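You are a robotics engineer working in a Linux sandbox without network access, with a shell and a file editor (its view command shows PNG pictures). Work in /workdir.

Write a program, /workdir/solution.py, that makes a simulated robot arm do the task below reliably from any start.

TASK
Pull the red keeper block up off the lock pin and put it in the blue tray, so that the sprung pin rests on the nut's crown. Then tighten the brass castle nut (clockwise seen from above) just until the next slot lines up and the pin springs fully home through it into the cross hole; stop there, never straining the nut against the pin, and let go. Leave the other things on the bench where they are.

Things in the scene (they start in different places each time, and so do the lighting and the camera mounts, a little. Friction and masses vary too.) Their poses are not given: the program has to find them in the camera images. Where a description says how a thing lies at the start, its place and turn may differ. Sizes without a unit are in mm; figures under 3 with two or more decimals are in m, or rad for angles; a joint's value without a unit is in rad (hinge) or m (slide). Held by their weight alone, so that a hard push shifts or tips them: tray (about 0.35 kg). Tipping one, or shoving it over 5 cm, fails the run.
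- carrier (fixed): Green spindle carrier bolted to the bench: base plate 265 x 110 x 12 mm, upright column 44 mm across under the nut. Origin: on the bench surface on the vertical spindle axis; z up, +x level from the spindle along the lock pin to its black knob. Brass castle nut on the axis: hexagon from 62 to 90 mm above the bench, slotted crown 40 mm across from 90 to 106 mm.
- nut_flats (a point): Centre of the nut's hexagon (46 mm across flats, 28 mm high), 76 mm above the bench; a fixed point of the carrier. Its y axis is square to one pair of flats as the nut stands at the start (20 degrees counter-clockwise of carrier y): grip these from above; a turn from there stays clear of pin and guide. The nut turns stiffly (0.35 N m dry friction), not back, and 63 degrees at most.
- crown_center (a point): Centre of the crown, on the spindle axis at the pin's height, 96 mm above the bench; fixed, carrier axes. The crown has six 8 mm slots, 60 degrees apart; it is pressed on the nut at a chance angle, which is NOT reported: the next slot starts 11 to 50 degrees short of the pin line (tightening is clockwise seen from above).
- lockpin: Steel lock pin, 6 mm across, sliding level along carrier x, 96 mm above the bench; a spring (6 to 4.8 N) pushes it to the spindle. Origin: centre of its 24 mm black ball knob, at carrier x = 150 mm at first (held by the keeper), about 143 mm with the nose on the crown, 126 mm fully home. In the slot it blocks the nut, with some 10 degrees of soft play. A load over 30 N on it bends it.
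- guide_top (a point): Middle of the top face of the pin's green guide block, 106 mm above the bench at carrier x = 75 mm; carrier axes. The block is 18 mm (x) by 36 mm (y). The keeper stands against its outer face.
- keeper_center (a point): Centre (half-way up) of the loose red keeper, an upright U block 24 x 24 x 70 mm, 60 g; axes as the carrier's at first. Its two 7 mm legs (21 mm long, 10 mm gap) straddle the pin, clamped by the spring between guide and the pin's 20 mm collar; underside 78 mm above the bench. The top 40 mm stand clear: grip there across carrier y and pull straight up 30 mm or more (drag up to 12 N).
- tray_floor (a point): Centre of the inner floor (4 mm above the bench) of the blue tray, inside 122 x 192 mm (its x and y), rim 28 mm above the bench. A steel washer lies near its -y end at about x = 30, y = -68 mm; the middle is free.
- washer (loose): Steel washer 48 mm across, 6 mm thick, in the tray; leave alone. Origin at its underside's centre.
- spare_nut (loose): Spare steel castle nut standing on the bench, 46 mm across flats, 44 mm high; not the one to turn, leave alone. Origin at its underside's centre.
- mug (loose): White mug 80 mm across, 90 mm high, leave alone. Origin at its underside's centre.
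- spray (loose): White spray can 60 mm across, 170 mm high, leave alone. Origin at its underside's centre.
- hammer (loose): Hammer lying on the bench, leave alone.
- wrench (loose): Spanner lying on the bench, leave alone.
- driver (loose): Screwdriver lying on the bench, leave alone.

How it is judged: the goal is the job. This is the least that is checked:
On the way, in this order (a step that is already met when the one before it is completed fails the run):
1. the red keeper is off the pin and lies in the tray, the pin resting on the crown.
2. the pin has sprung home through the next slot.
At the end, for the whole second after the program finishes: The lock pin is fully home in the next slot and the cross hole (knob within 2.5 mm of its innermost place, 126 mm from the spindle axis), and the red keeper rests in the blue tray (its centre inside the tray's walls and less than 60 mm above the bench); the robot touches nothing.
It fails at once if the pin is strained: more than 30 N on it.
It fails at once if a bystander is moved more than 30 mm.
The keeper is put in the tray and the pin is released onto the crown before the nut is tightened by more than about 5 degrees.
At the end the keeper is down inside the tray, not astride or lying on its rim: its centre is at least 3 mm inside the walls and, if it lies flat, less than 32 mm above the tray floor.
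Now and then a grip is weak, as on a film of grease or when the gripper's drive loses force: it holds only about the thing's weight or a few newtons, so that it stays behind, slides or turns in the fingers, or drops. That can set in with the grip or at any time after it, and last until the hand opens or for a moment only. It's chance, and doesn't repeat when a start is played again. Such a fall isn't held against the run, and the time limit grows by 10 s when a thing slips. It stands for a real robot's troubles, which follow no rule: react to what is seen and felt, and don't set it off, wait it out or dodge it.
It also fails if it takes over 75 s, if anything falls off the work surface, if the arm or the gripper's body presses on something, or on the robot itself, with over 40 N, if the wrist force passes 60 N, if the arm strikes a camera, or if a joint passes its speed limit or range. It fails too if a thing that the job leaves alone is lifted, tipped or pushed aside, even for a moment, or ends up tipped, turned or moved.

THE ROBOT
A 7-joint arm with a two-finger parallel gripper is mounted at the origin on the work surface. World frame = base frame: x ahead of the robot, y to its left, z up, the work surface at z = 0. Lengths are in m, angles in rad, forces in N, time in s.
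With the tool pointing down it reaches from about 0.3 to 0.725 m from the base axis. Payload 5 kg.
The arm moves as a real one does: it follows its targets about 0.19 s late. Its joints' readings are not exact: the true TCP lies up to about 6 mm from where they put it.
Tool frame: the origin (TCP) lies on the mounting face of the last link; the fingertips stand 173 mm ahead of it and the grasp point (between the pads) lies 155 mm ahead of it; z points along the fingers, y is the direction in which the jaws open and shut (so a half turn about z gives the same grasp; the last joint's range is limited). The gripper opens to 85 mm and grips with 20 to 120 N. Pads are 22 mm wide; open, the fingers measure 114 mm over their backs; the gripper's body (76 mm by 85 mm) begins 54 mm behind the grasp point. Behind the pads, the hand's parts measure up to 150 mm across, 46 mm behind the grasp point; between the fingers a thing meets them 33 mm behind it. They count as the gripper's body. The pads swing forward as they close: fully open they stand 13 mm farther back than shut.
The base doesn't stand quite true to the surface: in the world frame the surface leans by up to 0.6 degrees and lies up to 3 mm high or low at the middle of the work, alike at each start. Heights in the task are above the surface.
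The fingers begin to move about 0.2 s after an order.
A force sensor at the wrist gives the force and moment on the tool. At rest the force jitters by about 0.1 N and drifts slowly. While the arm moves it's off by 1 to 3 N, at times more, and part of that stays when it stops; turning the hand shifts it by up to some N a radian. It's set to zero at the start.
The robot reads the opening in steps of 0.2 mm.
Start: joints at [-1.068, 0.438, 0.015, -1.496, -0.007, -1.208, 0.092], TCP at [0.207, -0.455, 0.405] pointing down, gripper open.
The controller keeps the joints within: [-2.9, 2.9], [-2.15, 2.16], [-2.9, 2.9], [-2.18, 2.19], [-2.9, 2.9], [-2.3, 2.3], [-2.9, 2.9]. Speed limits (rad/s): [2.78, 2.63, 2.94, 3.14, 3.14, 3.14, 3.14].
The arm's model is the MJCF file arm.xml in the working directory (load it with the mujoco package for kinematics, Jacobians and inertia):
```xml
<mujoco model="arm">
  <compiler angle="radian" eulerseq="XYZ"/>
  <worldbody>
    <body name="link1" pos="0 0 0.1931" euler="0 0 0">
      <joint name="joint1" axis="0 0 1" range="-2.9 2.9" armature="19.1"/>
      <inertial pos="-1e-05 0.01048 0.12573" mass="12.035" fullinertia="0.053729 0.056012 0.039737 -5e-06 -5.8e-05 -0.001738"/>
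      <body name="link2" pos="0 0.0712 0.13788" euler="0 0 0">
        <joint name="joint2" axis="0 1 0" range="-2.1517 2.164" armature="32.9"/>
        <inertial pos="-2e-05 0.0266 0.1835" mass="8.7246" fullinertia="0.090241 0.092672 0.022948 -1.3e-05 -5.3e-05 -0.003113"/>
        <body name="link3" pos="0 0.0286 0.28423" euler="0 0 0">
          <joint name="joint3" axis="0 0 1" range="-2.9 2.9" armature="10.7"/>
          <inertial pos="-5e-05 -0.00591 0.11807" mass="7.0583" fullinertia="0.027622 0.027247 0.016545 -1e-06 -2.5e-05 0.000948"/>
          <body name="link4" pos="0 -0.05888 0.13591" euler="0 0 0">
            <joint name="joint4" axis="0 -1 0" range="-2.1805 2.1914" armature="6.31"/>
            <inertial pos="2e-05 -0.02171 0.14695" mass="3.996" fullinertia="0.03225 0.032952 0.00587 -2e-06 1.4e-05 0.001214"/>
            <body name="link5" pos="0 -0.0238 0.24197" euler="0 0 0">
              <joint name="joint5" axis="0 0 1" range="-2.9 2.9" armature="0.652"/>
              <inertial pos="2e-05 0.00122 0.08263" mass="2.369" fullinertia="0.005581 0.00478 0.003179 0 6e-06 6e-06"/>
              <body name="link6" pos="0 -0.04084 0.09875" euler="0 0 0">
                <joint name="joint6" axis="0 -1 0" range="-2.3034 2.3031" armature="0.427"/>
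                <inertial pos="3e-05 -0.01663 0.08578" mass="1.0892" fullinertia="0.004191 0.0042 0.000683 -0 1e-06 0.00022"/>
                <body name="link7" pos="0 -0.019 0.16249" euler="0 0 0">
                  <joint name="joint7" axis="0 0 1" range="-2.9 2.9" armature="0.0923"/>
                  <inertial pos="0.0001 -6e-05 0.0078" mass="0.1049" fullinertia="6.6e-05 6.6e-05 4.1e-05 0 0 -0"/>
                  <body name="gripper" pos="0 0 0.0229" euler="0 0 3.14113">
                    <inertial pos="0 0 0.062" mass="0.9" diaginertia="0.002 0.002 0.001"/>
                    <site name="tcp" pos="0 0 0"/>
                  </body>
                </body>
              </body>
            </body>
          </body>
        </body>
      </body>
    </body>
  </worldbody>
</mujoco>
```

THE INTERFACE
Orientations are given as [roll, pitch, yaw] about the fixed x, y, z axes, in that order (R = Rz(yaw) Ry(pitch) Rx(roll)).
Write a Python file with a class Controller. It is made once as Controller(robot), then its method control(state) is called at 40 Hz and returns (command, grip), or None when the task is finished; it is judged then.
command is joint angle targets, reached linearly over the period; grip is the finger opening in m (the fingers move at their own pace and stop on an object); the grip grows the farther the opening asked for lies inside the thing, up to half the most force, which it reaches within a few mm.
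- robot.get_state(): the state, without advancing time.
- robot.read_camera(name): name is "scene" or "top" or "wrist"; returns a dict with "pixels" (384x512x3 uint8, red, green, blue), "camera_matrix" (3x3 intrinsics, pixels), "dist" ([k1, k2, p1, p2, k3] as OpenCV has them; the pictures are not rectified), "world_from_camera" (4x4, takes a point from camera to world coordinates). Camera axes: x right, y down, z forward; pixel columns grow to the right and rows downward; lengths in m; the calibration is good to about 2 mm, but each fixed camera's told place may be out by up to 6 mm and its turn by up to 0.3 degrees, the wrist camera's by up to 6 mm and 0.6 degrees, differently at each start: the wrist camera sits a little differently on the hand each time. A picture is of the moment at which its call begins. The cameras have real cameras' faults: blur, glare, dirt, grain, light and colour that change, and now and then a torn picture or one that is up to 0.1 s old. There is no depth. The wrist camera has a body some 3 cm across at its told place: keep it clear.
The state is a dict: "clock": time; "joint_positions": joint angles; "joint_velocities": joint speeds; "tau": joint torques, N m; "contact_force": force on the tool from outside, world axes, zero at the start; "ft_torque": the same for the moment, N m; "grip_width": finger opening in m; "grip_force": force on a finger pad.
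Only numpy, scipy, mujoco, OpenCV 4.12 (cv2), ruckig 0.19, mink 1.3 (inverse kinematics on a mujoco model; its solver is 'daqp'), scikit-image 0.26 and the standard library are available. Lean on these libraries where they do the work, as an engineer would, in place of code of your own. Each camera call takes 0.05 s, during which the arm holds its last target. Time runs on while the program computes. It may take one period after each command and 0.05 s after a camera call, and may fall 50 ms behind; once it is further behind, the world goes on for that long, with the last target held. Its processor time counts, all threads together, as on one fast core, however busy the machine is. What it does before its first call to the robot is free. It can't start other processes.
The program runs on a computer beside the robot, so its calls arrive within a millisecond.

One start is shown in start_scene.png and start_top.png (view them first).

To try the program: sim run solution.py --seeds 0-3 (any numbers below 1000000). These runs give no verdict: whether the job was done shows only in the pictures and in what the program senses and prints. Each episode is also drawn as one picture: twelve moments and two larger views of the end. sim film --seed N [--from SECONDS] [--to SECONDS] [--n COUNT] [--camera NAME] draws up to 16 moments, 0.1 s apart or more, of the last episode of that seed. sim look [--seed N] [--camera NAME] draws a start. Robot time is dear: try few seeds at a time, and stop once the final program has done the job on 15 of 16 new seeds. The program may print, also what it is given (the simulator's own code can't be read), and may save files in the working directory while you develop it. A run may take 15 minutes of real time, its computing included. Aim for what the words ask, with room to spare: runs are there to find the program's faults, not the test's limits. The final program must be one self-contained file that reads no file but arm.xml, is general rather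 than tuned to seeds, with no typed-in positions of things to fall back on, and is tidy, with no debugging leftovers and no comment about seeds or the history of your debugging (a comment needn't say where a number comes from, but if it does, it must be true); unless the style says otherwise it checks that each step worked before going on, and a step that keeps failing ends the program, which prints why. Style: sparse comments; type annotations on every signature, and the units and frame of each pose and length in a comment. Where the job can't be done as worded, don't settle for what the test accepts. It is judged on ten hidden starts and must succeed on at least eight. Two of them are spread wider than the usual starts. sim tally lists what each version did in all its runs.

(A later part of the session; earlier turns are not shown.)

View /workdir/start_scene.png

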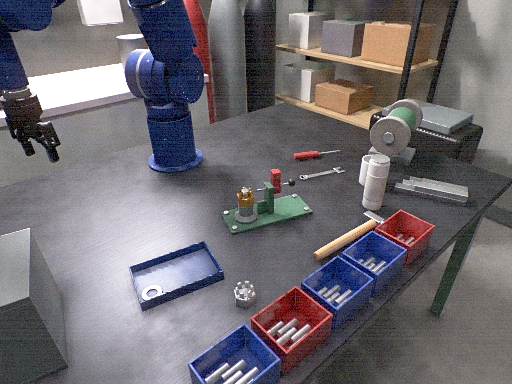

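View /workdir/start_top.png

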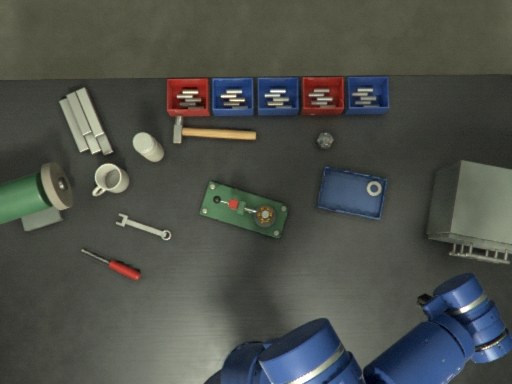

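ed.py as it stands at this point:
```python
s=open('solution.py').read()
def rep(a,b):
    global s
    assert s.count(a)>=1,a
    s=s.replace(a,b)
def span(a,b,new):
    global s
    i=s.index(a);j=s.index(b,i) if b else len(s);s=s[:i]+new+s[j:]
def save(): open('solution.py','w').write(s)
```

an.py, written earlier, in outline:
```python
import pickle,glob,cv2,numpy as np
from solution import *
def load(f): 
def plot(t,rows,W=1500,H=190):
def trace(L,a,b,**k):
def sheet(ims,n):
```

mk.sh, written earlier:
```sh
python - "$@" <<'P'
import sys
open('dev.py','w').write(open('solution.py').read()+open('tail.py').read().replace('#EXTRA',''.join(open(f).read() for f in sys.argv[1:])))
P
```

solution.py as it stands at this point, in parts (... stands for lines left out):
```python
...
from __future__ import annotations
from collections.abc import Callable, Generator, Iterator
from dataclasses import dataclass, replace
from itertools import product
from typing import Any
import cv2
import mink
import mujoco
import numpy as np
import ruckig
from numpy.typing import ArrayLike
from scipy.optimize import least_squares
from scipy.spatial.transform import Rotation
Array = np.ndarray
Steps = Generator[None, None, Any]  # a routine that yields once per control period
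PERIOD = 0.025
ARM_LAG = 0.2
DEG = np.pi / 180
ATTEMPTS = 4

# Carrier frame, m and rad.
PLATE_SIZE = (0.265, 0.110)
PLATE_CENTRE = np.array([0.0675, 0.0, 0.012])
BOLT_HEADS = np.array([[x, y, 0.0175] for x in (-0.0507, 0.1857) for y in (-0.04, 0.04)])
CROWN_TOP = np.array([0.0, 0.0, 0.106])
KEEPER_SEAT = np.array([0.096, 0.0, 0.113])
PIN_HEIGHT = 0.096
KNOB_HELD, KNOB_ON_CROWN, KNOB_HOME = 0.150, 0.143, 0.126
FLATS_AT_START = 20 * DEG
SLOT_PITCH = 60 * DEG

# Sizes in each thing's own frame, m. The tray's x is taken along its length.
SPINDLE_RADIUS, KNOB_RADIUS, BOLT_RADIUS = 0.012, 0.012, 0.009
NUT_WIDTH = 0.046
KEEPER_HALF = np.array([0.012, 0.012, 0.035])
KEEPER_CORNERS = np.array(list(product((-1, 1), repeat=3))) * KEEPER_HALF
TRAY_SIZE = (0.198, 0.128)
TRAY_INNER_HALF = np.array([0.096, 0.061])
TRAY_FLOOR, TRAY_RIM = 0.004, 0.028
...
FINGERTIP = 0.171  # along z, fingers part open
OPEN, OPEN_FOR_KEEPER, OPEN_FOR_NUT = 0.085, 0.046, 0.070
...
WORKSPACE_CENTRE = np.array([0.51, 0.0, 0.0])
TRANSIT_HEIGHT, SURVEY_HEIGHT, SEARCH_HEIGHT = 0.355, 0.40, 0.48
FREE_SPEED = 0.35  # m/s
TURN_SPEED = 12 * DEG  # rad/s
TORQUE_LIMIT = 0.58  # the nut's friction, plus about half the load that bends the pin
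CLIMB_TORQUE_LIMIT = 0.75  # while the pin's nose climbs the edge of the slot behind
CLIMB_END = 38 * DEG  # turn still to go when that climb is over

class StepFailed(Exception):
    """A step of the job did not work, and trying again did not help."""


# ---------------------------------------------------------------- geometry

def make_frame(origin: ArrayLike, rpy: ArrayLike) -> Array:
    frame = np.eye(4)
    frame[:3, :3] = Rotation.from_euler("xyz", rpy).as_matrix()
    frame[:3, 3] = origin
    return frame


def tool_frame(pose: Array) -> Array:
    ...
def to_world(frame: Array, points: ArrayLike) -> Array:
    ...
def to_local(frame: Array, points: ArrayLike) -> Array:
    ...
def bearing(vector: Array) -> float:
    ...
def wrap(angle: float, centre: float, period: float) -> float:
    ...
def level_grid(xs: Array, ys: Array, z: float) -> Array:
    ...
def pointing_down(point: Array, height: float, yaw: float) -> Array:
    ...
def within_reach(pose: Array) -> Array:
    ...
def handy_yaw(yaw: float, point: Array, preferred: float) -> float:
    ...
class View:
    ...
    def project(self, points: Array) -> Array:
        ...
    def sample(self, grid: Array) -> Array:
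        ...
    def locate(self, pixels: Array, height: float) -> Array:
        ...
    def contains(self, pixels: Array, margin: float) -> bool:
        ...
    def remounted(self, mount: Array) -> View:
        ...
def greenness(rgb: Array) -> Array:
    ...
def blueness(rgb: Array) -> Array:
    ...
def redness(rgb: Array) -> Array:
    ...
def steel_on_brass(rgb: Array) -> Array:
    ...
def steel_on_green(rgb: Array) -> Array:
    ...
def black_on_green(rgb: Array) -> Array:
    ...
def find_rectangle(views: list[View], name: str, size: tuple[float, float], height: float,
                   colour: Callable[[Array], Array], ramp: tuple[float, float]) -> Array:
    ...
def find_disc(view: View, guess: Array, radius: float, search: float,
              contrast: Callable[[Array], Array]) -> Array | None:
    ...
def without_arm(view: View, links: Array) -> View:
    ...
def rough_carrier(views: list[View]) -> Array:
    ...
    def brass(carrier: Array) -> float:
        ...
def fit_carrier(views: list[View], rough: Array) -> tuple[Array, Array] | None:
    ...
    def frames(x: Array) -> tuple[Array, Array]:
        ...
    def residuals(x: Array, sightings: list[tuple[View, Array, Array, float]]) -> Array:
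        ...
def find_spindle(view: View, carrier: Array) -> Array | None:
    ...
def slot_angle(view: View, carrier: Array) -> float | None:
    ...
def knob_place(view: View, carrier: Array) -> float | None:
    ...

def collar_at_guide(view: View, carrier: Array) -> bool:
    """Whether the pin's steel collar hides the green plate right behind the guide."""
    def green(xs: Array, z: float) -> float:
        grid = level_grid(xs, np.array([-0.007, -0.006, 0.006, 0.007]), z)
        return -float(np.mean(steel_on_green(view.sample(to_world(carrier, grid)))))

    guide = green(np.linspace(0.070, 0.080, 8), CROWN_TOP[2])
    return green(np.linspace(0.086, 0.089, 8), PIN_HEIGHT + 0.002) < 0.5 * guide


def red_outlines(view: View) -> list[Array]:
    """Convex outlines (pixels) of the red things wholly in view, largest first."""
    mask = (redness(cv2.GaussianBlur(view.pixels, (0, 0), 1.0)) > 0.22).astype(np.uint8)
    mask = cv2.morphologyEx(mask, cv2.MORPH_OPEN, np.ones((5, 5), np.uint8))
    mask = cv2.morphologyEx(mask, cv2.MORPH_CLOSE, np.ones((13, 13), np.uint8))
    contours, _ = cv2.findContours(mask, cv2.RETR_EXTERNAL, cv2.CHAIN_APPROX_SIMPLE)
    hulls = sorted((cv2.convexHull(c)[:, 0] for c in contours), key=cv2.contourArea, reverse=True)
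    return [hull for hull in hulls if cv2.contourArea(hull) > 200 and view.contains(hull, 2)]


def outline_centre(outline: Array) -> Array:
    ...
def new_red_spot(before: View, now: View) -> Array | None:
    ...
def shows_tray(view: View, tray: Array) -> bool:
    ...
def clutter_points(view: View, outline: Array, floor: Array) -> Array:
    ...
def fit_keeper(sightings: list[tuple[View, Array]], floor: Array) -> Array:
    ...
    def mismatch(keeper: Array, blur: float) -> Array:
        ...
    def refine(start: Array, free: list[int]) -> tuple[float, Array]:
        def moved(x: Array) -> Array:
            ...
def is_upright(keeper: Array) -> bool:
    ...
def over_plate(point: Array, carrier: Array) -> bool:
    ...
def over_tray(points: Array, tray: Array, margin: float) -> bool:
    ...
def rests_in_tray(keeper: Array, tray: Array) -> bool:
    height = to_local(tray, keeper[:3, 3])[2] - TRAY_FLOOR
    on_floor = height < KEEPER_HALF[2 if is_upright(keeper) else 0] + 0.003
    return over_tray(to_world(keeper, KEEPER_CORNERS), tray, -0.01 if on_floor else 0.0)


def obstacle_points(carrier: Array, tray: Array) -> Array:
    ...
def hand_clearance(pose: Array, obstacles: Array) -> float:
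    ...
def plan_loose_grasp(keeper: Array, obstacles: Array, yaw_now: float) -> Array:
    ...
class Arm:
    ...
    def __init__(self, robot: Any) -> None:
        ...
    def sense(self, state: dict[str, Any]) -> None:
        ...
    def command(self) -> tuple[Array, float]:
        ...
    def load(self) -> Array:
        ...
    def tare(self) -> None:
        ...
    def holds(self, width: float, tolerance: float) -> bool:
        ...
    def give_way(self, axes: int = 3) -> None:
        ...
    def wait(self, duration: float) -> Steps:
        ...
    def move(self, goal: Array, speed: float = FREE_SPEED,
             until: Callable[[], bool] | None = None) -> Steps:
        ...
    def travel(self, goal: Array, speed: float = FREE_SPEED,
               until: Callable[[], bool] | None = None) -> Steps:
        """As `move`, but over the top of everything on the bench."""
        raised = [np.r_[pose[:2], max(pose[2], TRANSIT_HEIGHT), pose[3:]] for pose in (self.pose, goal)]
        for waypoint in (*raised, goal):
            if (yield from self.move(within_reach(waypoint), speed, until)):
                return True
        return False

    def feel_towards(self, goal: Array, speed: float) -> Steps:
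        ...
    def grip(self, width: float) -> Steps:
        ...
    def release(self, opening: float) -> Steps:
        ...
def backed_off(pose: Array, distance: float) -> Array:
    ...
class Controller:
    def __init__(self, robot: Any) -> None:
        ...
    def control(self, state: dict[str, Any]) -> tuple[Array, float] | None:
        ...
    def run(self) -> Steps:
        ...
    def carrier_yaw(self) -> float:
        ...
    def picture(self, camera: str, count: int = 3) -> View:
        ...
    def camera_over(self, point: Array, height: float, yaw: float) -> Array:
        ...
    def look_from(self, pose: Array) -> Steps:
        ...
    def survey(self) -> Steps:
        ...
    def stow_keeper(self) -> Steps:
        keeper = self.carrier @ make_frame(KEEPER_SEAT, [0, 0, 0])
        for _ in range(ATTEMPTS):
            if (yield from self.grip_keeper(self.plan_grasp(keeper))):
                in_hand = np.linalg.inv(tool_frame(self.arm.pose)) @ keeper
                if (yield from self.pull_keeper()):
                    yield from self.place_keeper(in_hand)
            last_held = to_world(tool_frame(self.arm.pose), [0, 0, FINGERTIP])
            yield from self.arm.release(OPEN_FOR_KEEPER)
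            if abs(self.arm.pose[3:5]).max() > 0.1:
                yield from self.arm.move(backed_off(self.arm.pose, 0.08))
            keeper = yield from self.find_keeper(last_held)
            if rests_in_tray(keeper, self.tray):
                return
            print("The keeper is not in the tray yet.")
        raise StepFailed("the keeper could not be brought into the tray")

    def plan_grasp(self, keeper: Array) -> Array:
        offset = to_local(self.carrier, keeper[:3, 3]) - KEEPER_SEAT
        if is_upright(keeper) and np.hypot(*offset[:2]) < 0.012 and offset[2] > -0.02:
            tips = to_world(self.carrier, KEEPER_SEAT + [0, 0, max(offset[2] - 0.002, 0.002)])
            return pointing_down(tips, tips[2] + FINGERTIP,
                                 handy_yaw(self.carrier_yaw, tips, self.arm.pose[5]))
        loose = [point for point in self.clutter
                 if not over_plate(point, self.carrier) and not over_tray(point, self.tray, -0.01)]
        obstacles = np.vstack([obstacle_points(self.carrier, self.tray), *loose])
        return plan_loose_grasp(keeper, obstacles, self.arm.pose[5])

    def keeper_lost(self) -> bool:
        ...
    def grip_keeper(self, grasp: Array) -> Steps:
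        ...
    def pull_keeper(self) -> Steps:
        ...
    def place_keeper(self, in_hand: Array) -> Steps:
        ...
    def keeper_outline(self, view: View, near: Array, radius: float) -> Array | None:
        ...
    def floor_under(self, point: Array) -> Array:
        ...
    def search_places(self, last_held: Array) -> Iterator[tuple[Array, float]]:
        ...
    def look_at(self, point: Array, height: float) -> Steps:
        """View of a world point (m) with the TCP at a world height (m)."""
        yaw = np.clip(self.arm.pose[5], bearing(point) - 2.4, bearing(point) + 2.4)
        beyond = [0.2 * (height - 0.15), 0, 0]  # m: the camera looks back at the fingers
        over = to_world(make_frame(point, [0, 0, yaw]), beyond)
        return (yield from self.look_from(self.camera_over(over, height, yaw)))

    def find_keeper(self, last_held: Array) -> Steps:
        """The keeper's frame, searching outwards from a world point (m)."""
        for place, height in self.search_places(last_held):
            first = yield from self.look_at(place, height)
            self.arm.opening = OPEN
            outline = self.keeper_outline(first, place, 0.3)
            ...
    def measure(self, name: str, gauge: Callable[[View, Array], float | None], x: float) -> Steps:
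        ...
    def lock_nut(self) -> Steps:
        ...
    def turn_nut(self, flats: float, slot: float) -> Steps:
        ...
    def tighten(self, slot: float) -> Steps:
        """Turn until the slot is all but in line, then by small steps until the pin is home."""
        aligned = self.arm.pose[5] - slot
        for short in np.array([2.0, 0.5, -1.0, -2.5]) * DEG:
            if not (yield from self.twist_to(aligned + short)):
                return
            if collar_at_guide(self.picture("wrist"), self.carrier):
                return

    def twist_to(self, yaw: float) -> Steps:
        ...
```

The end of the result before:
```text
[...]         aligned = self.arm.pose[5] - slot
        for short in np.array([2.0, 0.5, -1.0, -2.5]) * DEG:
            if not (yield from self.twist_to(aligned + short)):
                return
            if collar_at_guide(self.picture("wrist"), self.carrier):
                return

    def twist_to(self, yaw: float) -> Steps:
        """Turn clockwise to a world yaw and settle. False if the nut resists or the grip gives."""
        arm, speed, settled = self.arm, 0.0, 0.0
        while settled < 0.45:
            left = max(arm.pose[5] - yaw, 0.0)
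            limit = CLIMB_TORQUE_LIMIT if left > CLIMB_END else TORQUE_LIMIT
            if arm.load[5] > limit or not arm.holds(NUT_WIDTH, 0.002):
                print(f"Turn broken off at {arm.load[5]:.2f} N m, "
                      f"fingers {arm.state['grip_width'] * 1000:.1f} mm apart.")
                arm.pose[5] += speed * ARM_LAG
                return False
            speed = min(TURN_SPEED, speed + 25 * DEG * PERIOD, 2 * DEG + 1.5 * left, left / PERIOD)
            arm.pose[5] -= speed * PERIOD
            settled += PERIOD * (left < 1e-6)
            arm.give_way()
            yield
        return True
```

```bash
cd /workdir; python - <<'E'
from ed import *
rep('''            if collar_at_guide(self.picture("wrist"), self.carrier):
                return
''','''            view = self.picture("wrist")
            guide_seen = view.contains(view.project(to_world(self.carrier, GUIDE_TOP)), 0)
            if not guide_seen or collar_at_guide(view, self.carrier):
                return
''')
rep('''        """Turn until the slot is all but in line, then by small steps until the pin is home."""''',
'''        """Turn until the slot (rad) is all but in line, then by steps while the pin is seen out."""''')
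rep("KEEPER_SEAT = ","GUIDE_TOP = np.array([0.075, 0.0, 0.106])\nKEEPER_SEAT = ")
rep("0.080, 8), CROWN_TOP[2])","0.080, 8), GUIDE_TOP[2])")
rep('''    return over_tray(to_world(keeper, KEEPER_CORNERS), tray, -0.01 if on_floor else 0.0)''',
'''    slack = 0.016 if on_floor else 0.0  # m: on the floor, only the tray's place can be in doubt
    return (over_tray(keeper[:3, 3], tray, 0.003)
            and over_tray(to_world(keeper, KEEPER_CORNERS), tray, -slack))''')
rep('''        raised = [np.r_[pose[:2], max(pose[2], TRANSIT_HEIGHT), pose[3:]] for pose in (self.pose, goal)]''','''        raised = [np.r_[end[:2], max(end[2], TRANSIT_HEIGHT), end[3:]] for end in (self.pose, goal)]''')
rep('''    def plan_grasp(self, keeper: Array) -> Array:
''','''    def plan_grasp(self, keeper: Array) -> Array:
        """Pose that grips the keeper, given its frame."""
''')
rep('''def make_frame(origin: ArrayLike, rpy: ArrayLike) -> Array:
''','''def make_frame(origin: ArrayLike, rpy: ArrayLike) -> Array:
    """Transform from an origin (m) and roll, pitch, yaw (rad), both in the parent frame."""
''')
save()
E
python - <<'E'
from an import *
class R:
    def get_state(s): return dict(joint_positions=[-1.068,.438,.015,-1.496,-.007,-1.208,.092])
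a=Arm(R());g=np.random.default_rng(0);bad=0
for i in range(6000):
    a.pose=g.uniform(-.6,.6,6);goal=a.pose+g.normal(size=6)*10.**g.integers(-8,1,6)*g.integers(0,2,6)*.5
    try:
        n=sum(1 for _ in a.move(goal,.3,(lambda:g.random()<.03) if i%2 else None));assert n<600
        if i%2==0: assert np.allclose(a.pose,goal,atol=2e-6)
    except Exception as e: bad+=1;print(i,str(e)[:200])
print('bad',bad)
o=[]
for f in sorted(glob.glob('data/r_*')):
    L=load(f)
    for p,v in zip(L['pics'],L['V']):
        if p[1]=='wrist' and any(e[0]=='find_keeper' and abs(p[0]-e[2])<.01 for e in L['ev']): o.append(cv2.erode(redness(cv2.GaussianBlur(v.pixels,(0,0),1)),np.ones((15,15))).max())
print(np.sort(o))
E
sim run solution.py --seeds 200-205
```

```text
bad 0
[0.23 0.38 0.4  0.43 0.43 0.44 0.46 0.47 0.47 0.47 0.48 0.49 0.5  0.5  0.5  0.5  0.51 0.51 0.52 0.52 0.52 0.53 0.53 0.53 0.54 0.55 0.55 0.55 0.55 0.55 0.55 0.57 0.57
 0.57]
seed 200: ran (43.29 s, 0.97 s of it while the program computed)
  peaks (forces smoothed over 0.04 s; joint_speed as a share of its limit): {'wrist_N': 22.53, 'joint_speed': 0.5}
  printed:
    Done: keeper in the tray, pin home (knob at 126.3 mm).
seed 201: ran (38.73 s, 0.81 s of it while the program computed)
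  peaks (forces smoothed over 0.04 s; joint_speed as a share of its limit): {'wrist_N': 24.57, 'joint_speed': 0.5}
  printed:
    Done: keeper in the tray, pin home (knob at 126.4 mm).
seed 202: ran (41.93 s, 0.83 s of it while the program computed)
  peaks (forces smoothed over 0.04 s; joint_speed as a share of its limit): {'wrist_N': 30.65, 'joint_speed': 0.5}
  printed:
    Done: keeper in the tray, pin home (knob at 125.7 mm).
seed 203: ran (39.52 s, 1.24 s of it while the program computed)
  peaks (forces smoothed over 0.04 s; joint_speed as a share of its limit): {'wrist_N': 34.95, 'joint_speed': 0.5}
  printed:
    Done: keeper in the tray, pin home (knob at 126.2 mm).
seed 204: ran (39.09 s, 0.84 s of it while the program computed)
  peaks (forces smoothed over 0.04 s; joint_speed as a share of its limit): {'wrist_N': 33.26, 'joint_speed': 0.5}
  printed:
    Done: keeper in the tray, pin home (knob at 125.6 mm).
seed 205: ran (41.52 s, 0.92 s of it while the program computed)
  peaks (forces smoothed over 0.04 s; joint_speed as a share of its limit): {'wrist_N': 28.05, 'joint_speed': 0.5}
  printed:
    Done: keeper in the tray, pin home (knob at 126.0 mm).
seed 200 drawn, picture: /workdir/pics/film_31_200.png
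seed 201 drawn, picture: /workdir/pics/film_31_201.png
seed 202 drawn, picture: /workdir/pics/film_31_202.png
seed 203 drawn, picture: /workdir/pics/film_31_203.png
seed 204 drawn, picture: /workdir/pics/film_31_204.png
seed 205 drawn, picture: /workdir/pics/film_31_205.png
6 run
```

```bash
cd /workdir; cp solution.py old.py; python - <<'E'
from ed import *
rep('''    mask = (redness(cv2.GaussianBlur(view.pixels, (0, 0), 1.0)) > 0.22).astype(np.uint8)
''','''    red = redness(cv2.GaussianBlur(view.pixels, (0, 0), 1.0))
    reddest = cv2.erode(red, np.ones((15, 15), np.uint8)).max()  # low under glare
    mask = (red > np.clip(0.55 * reddest, 0.11, 0.22)).astype(np.uint8)
''')
rep("contourArea(hull) > 200","contourArea(hull) > 300")
save()
E
cat > ends.py <<'E'
import sys,glob,cv2,numpy as np,os
o=[]
for s in sys.argv[1:]:
    im=cv2.imread(max(glob.glob(f'pics/film_*_{s}.png'),key=os.path.getmtime))[675:];im=cv2.resize(im,None,fx=.8,fy=.8,interpolation=cv2.INTER_AREA);cv2.putText(im,s,(5,45),0,.8,(0,255,255),2);o.append(im)
cv2.imwrite('m.png',np.vstack([np.hstack(o[i:i+2]) for i in range(0,len(o),2)]))
E
python ends.py 200 201 202 203 204 205; python - <<'E'
from an import *
import old
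n=0;P=[]
for f in sorted(glob.glob('data/r_*')):
    L=load(f)
    for i,(p,v) in enumerate(zip(L['pics'],L['V'])):
        if p[1]=='wrist':
            n+=1;a,b=old.red_outlines(v),red_outlines(v);P.append(cv2.erode(redness(cv2.GaussianBlur(v.pixels,(0,0),1)),np.ones((15,15))).max())
            if len(a)!=len(b): print(f,i,[cv2.contourArea(x) for x in a],[cv2.contourArea(x) for x in b])
print(n,np.histogram(P,[-1,0,.03,.06,.09,.12,.15,.2,.25,.3,1])[0])
E
```

View /workdir/m.png

```text
data/r_1799218254.05.pkl 6 [4724.5, 209.5] [4724.5]
239 [ 28  60  10   1   0   3   0   2   1 134]
```

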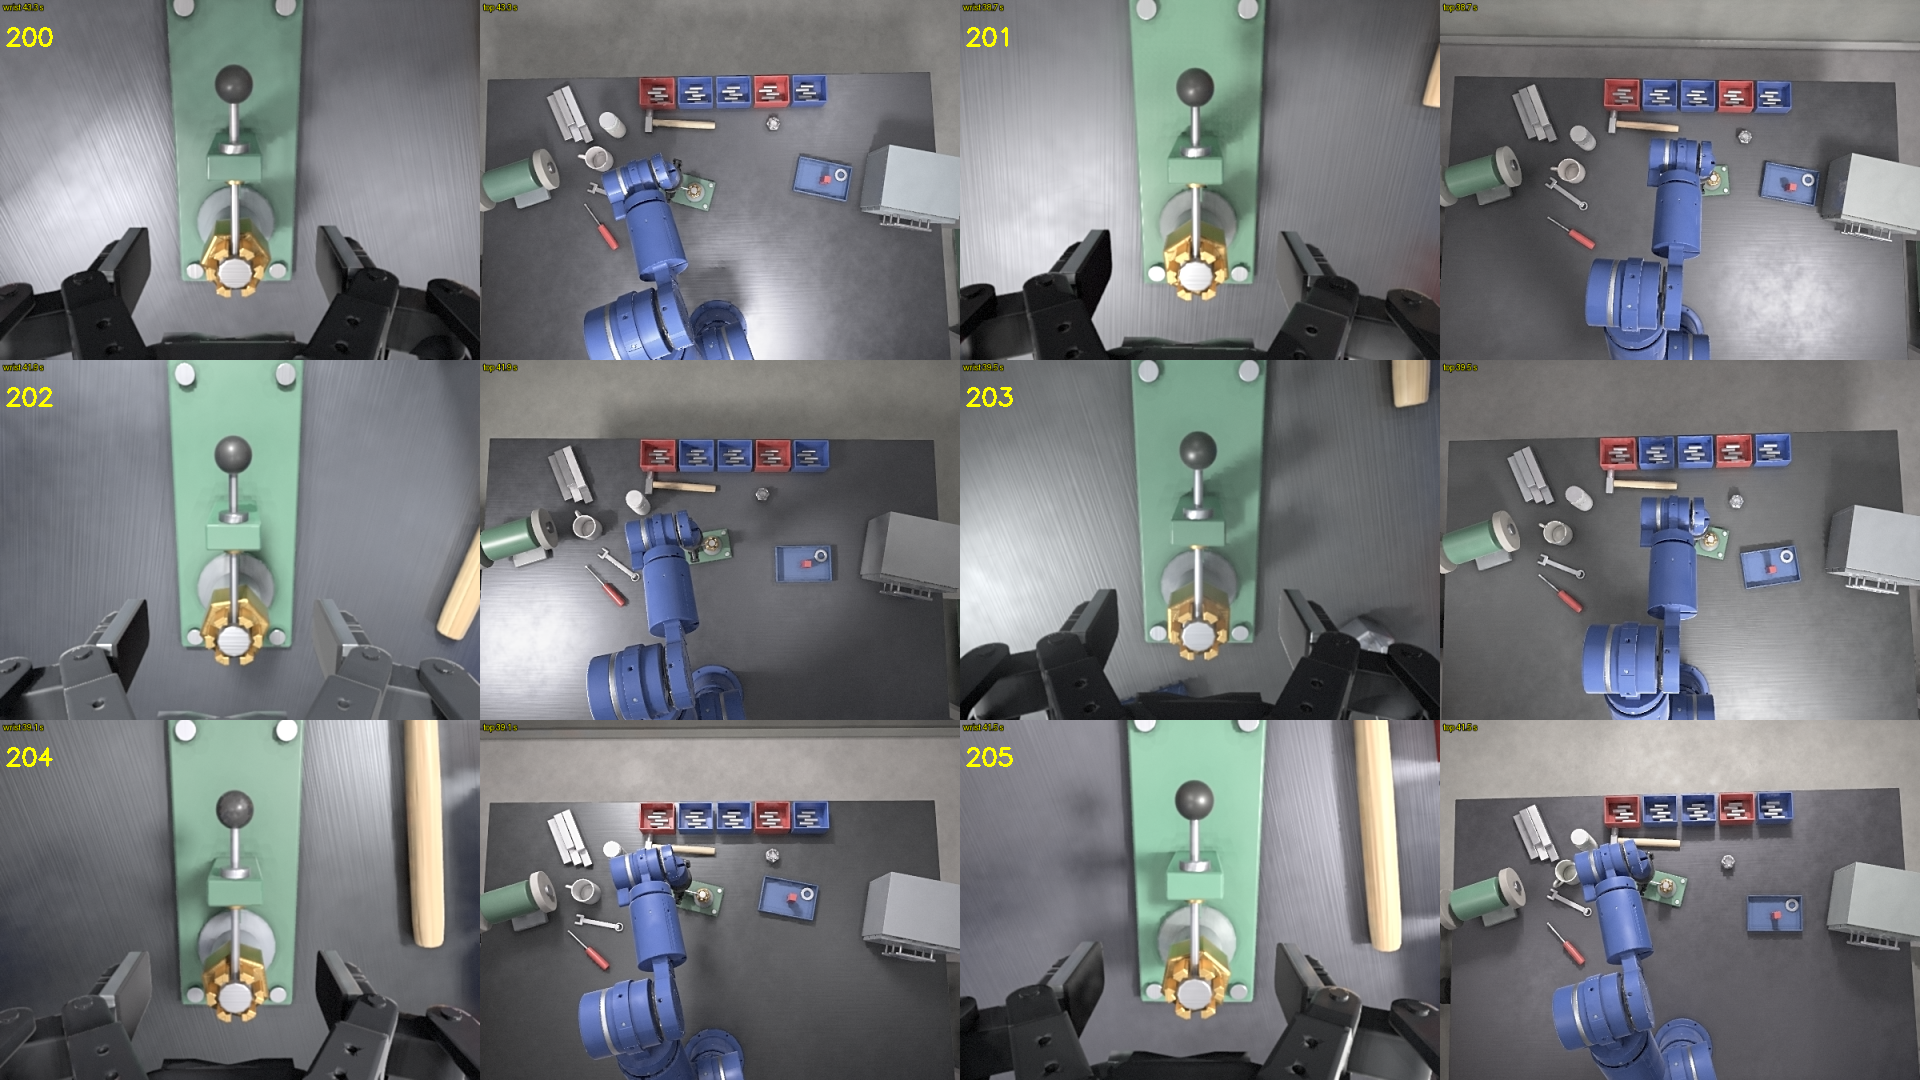

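```bash
cd /workdir; cat > x_flip.py <<'E'
_hy=handy_yaw;_tn=Controller.turn_nut
def _turn(s,a,b):
    global handy_yaw
    handy_yaw=lambda y,p,pr:_hy(y,p,pr)-np.pi
    yield from _tn(s,a,b)
Controller.turn_nut=_turn
E
sh mk.sh x_drop.py x_flip.py; sim run dev.py --seeds 6
```

```text
seed 6: ran (58.82 s, 1.09 s of it while the program computed)
  peaks (forces smoothed over 0.04 s; joint_speed as a share of its limit): {'wrist_N': 24.72, 'joint_speed': 0.54}
  printed:
    0.3-8.0 survey F3 T0.02 (array([0.5549, 0.063 , 0.0029]), 83.8, array([ 0.5774, -0.3946]))
    8.0-12.7 grip_keeper F4 T0.01 (np.True_, array([0., 0.]))
    12.7-14.2 pull_keeper F10 T0.01 True
    forced drop at 0.001
    14.2-15.2 place_keeper F1 T0.01 LOST
    15.8-19.9 find_keeper F2 T0.03 (array([ 0.5514, -0.0205,  0.012 ]), array([ 0.094, -0.148,  0.011]), 0.0)
    The keeper is not in the tray yet.
    19.9-27.5 grip_keeper F4 T0.05 (np.True_, array([0., 0.]))
    27.5-29.1 pull_keeper F2 T0.02 True
    29.1-38.3 place_keeper F25 T0.02 0.1919
    38.8-40.9 find_keeper F1 T0.01 (array([0.0087, 0.0177, 0.016 ]), array([-0.4421, -0.0548,  0.0171]), 0.0)
    40.9-43.3 measure F2 T-0.00 ('slots', 23.5)
    43.3-44.9 measure F2 T0.00 ('knob', 144.6)
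    51.0-54.1 twist_to F21 T0.40 (True, 0.045460999999999994)
    54.8-57.4 measure F3 T0.02 ('knob', 124.9)
    Done: keeper in the tray, pin home (knob at 124.9 mm).
    data/r_1799219974.54.pkl
seed 6 drawn, picture: /workdir/pics/film_32_6.png
1 run
```

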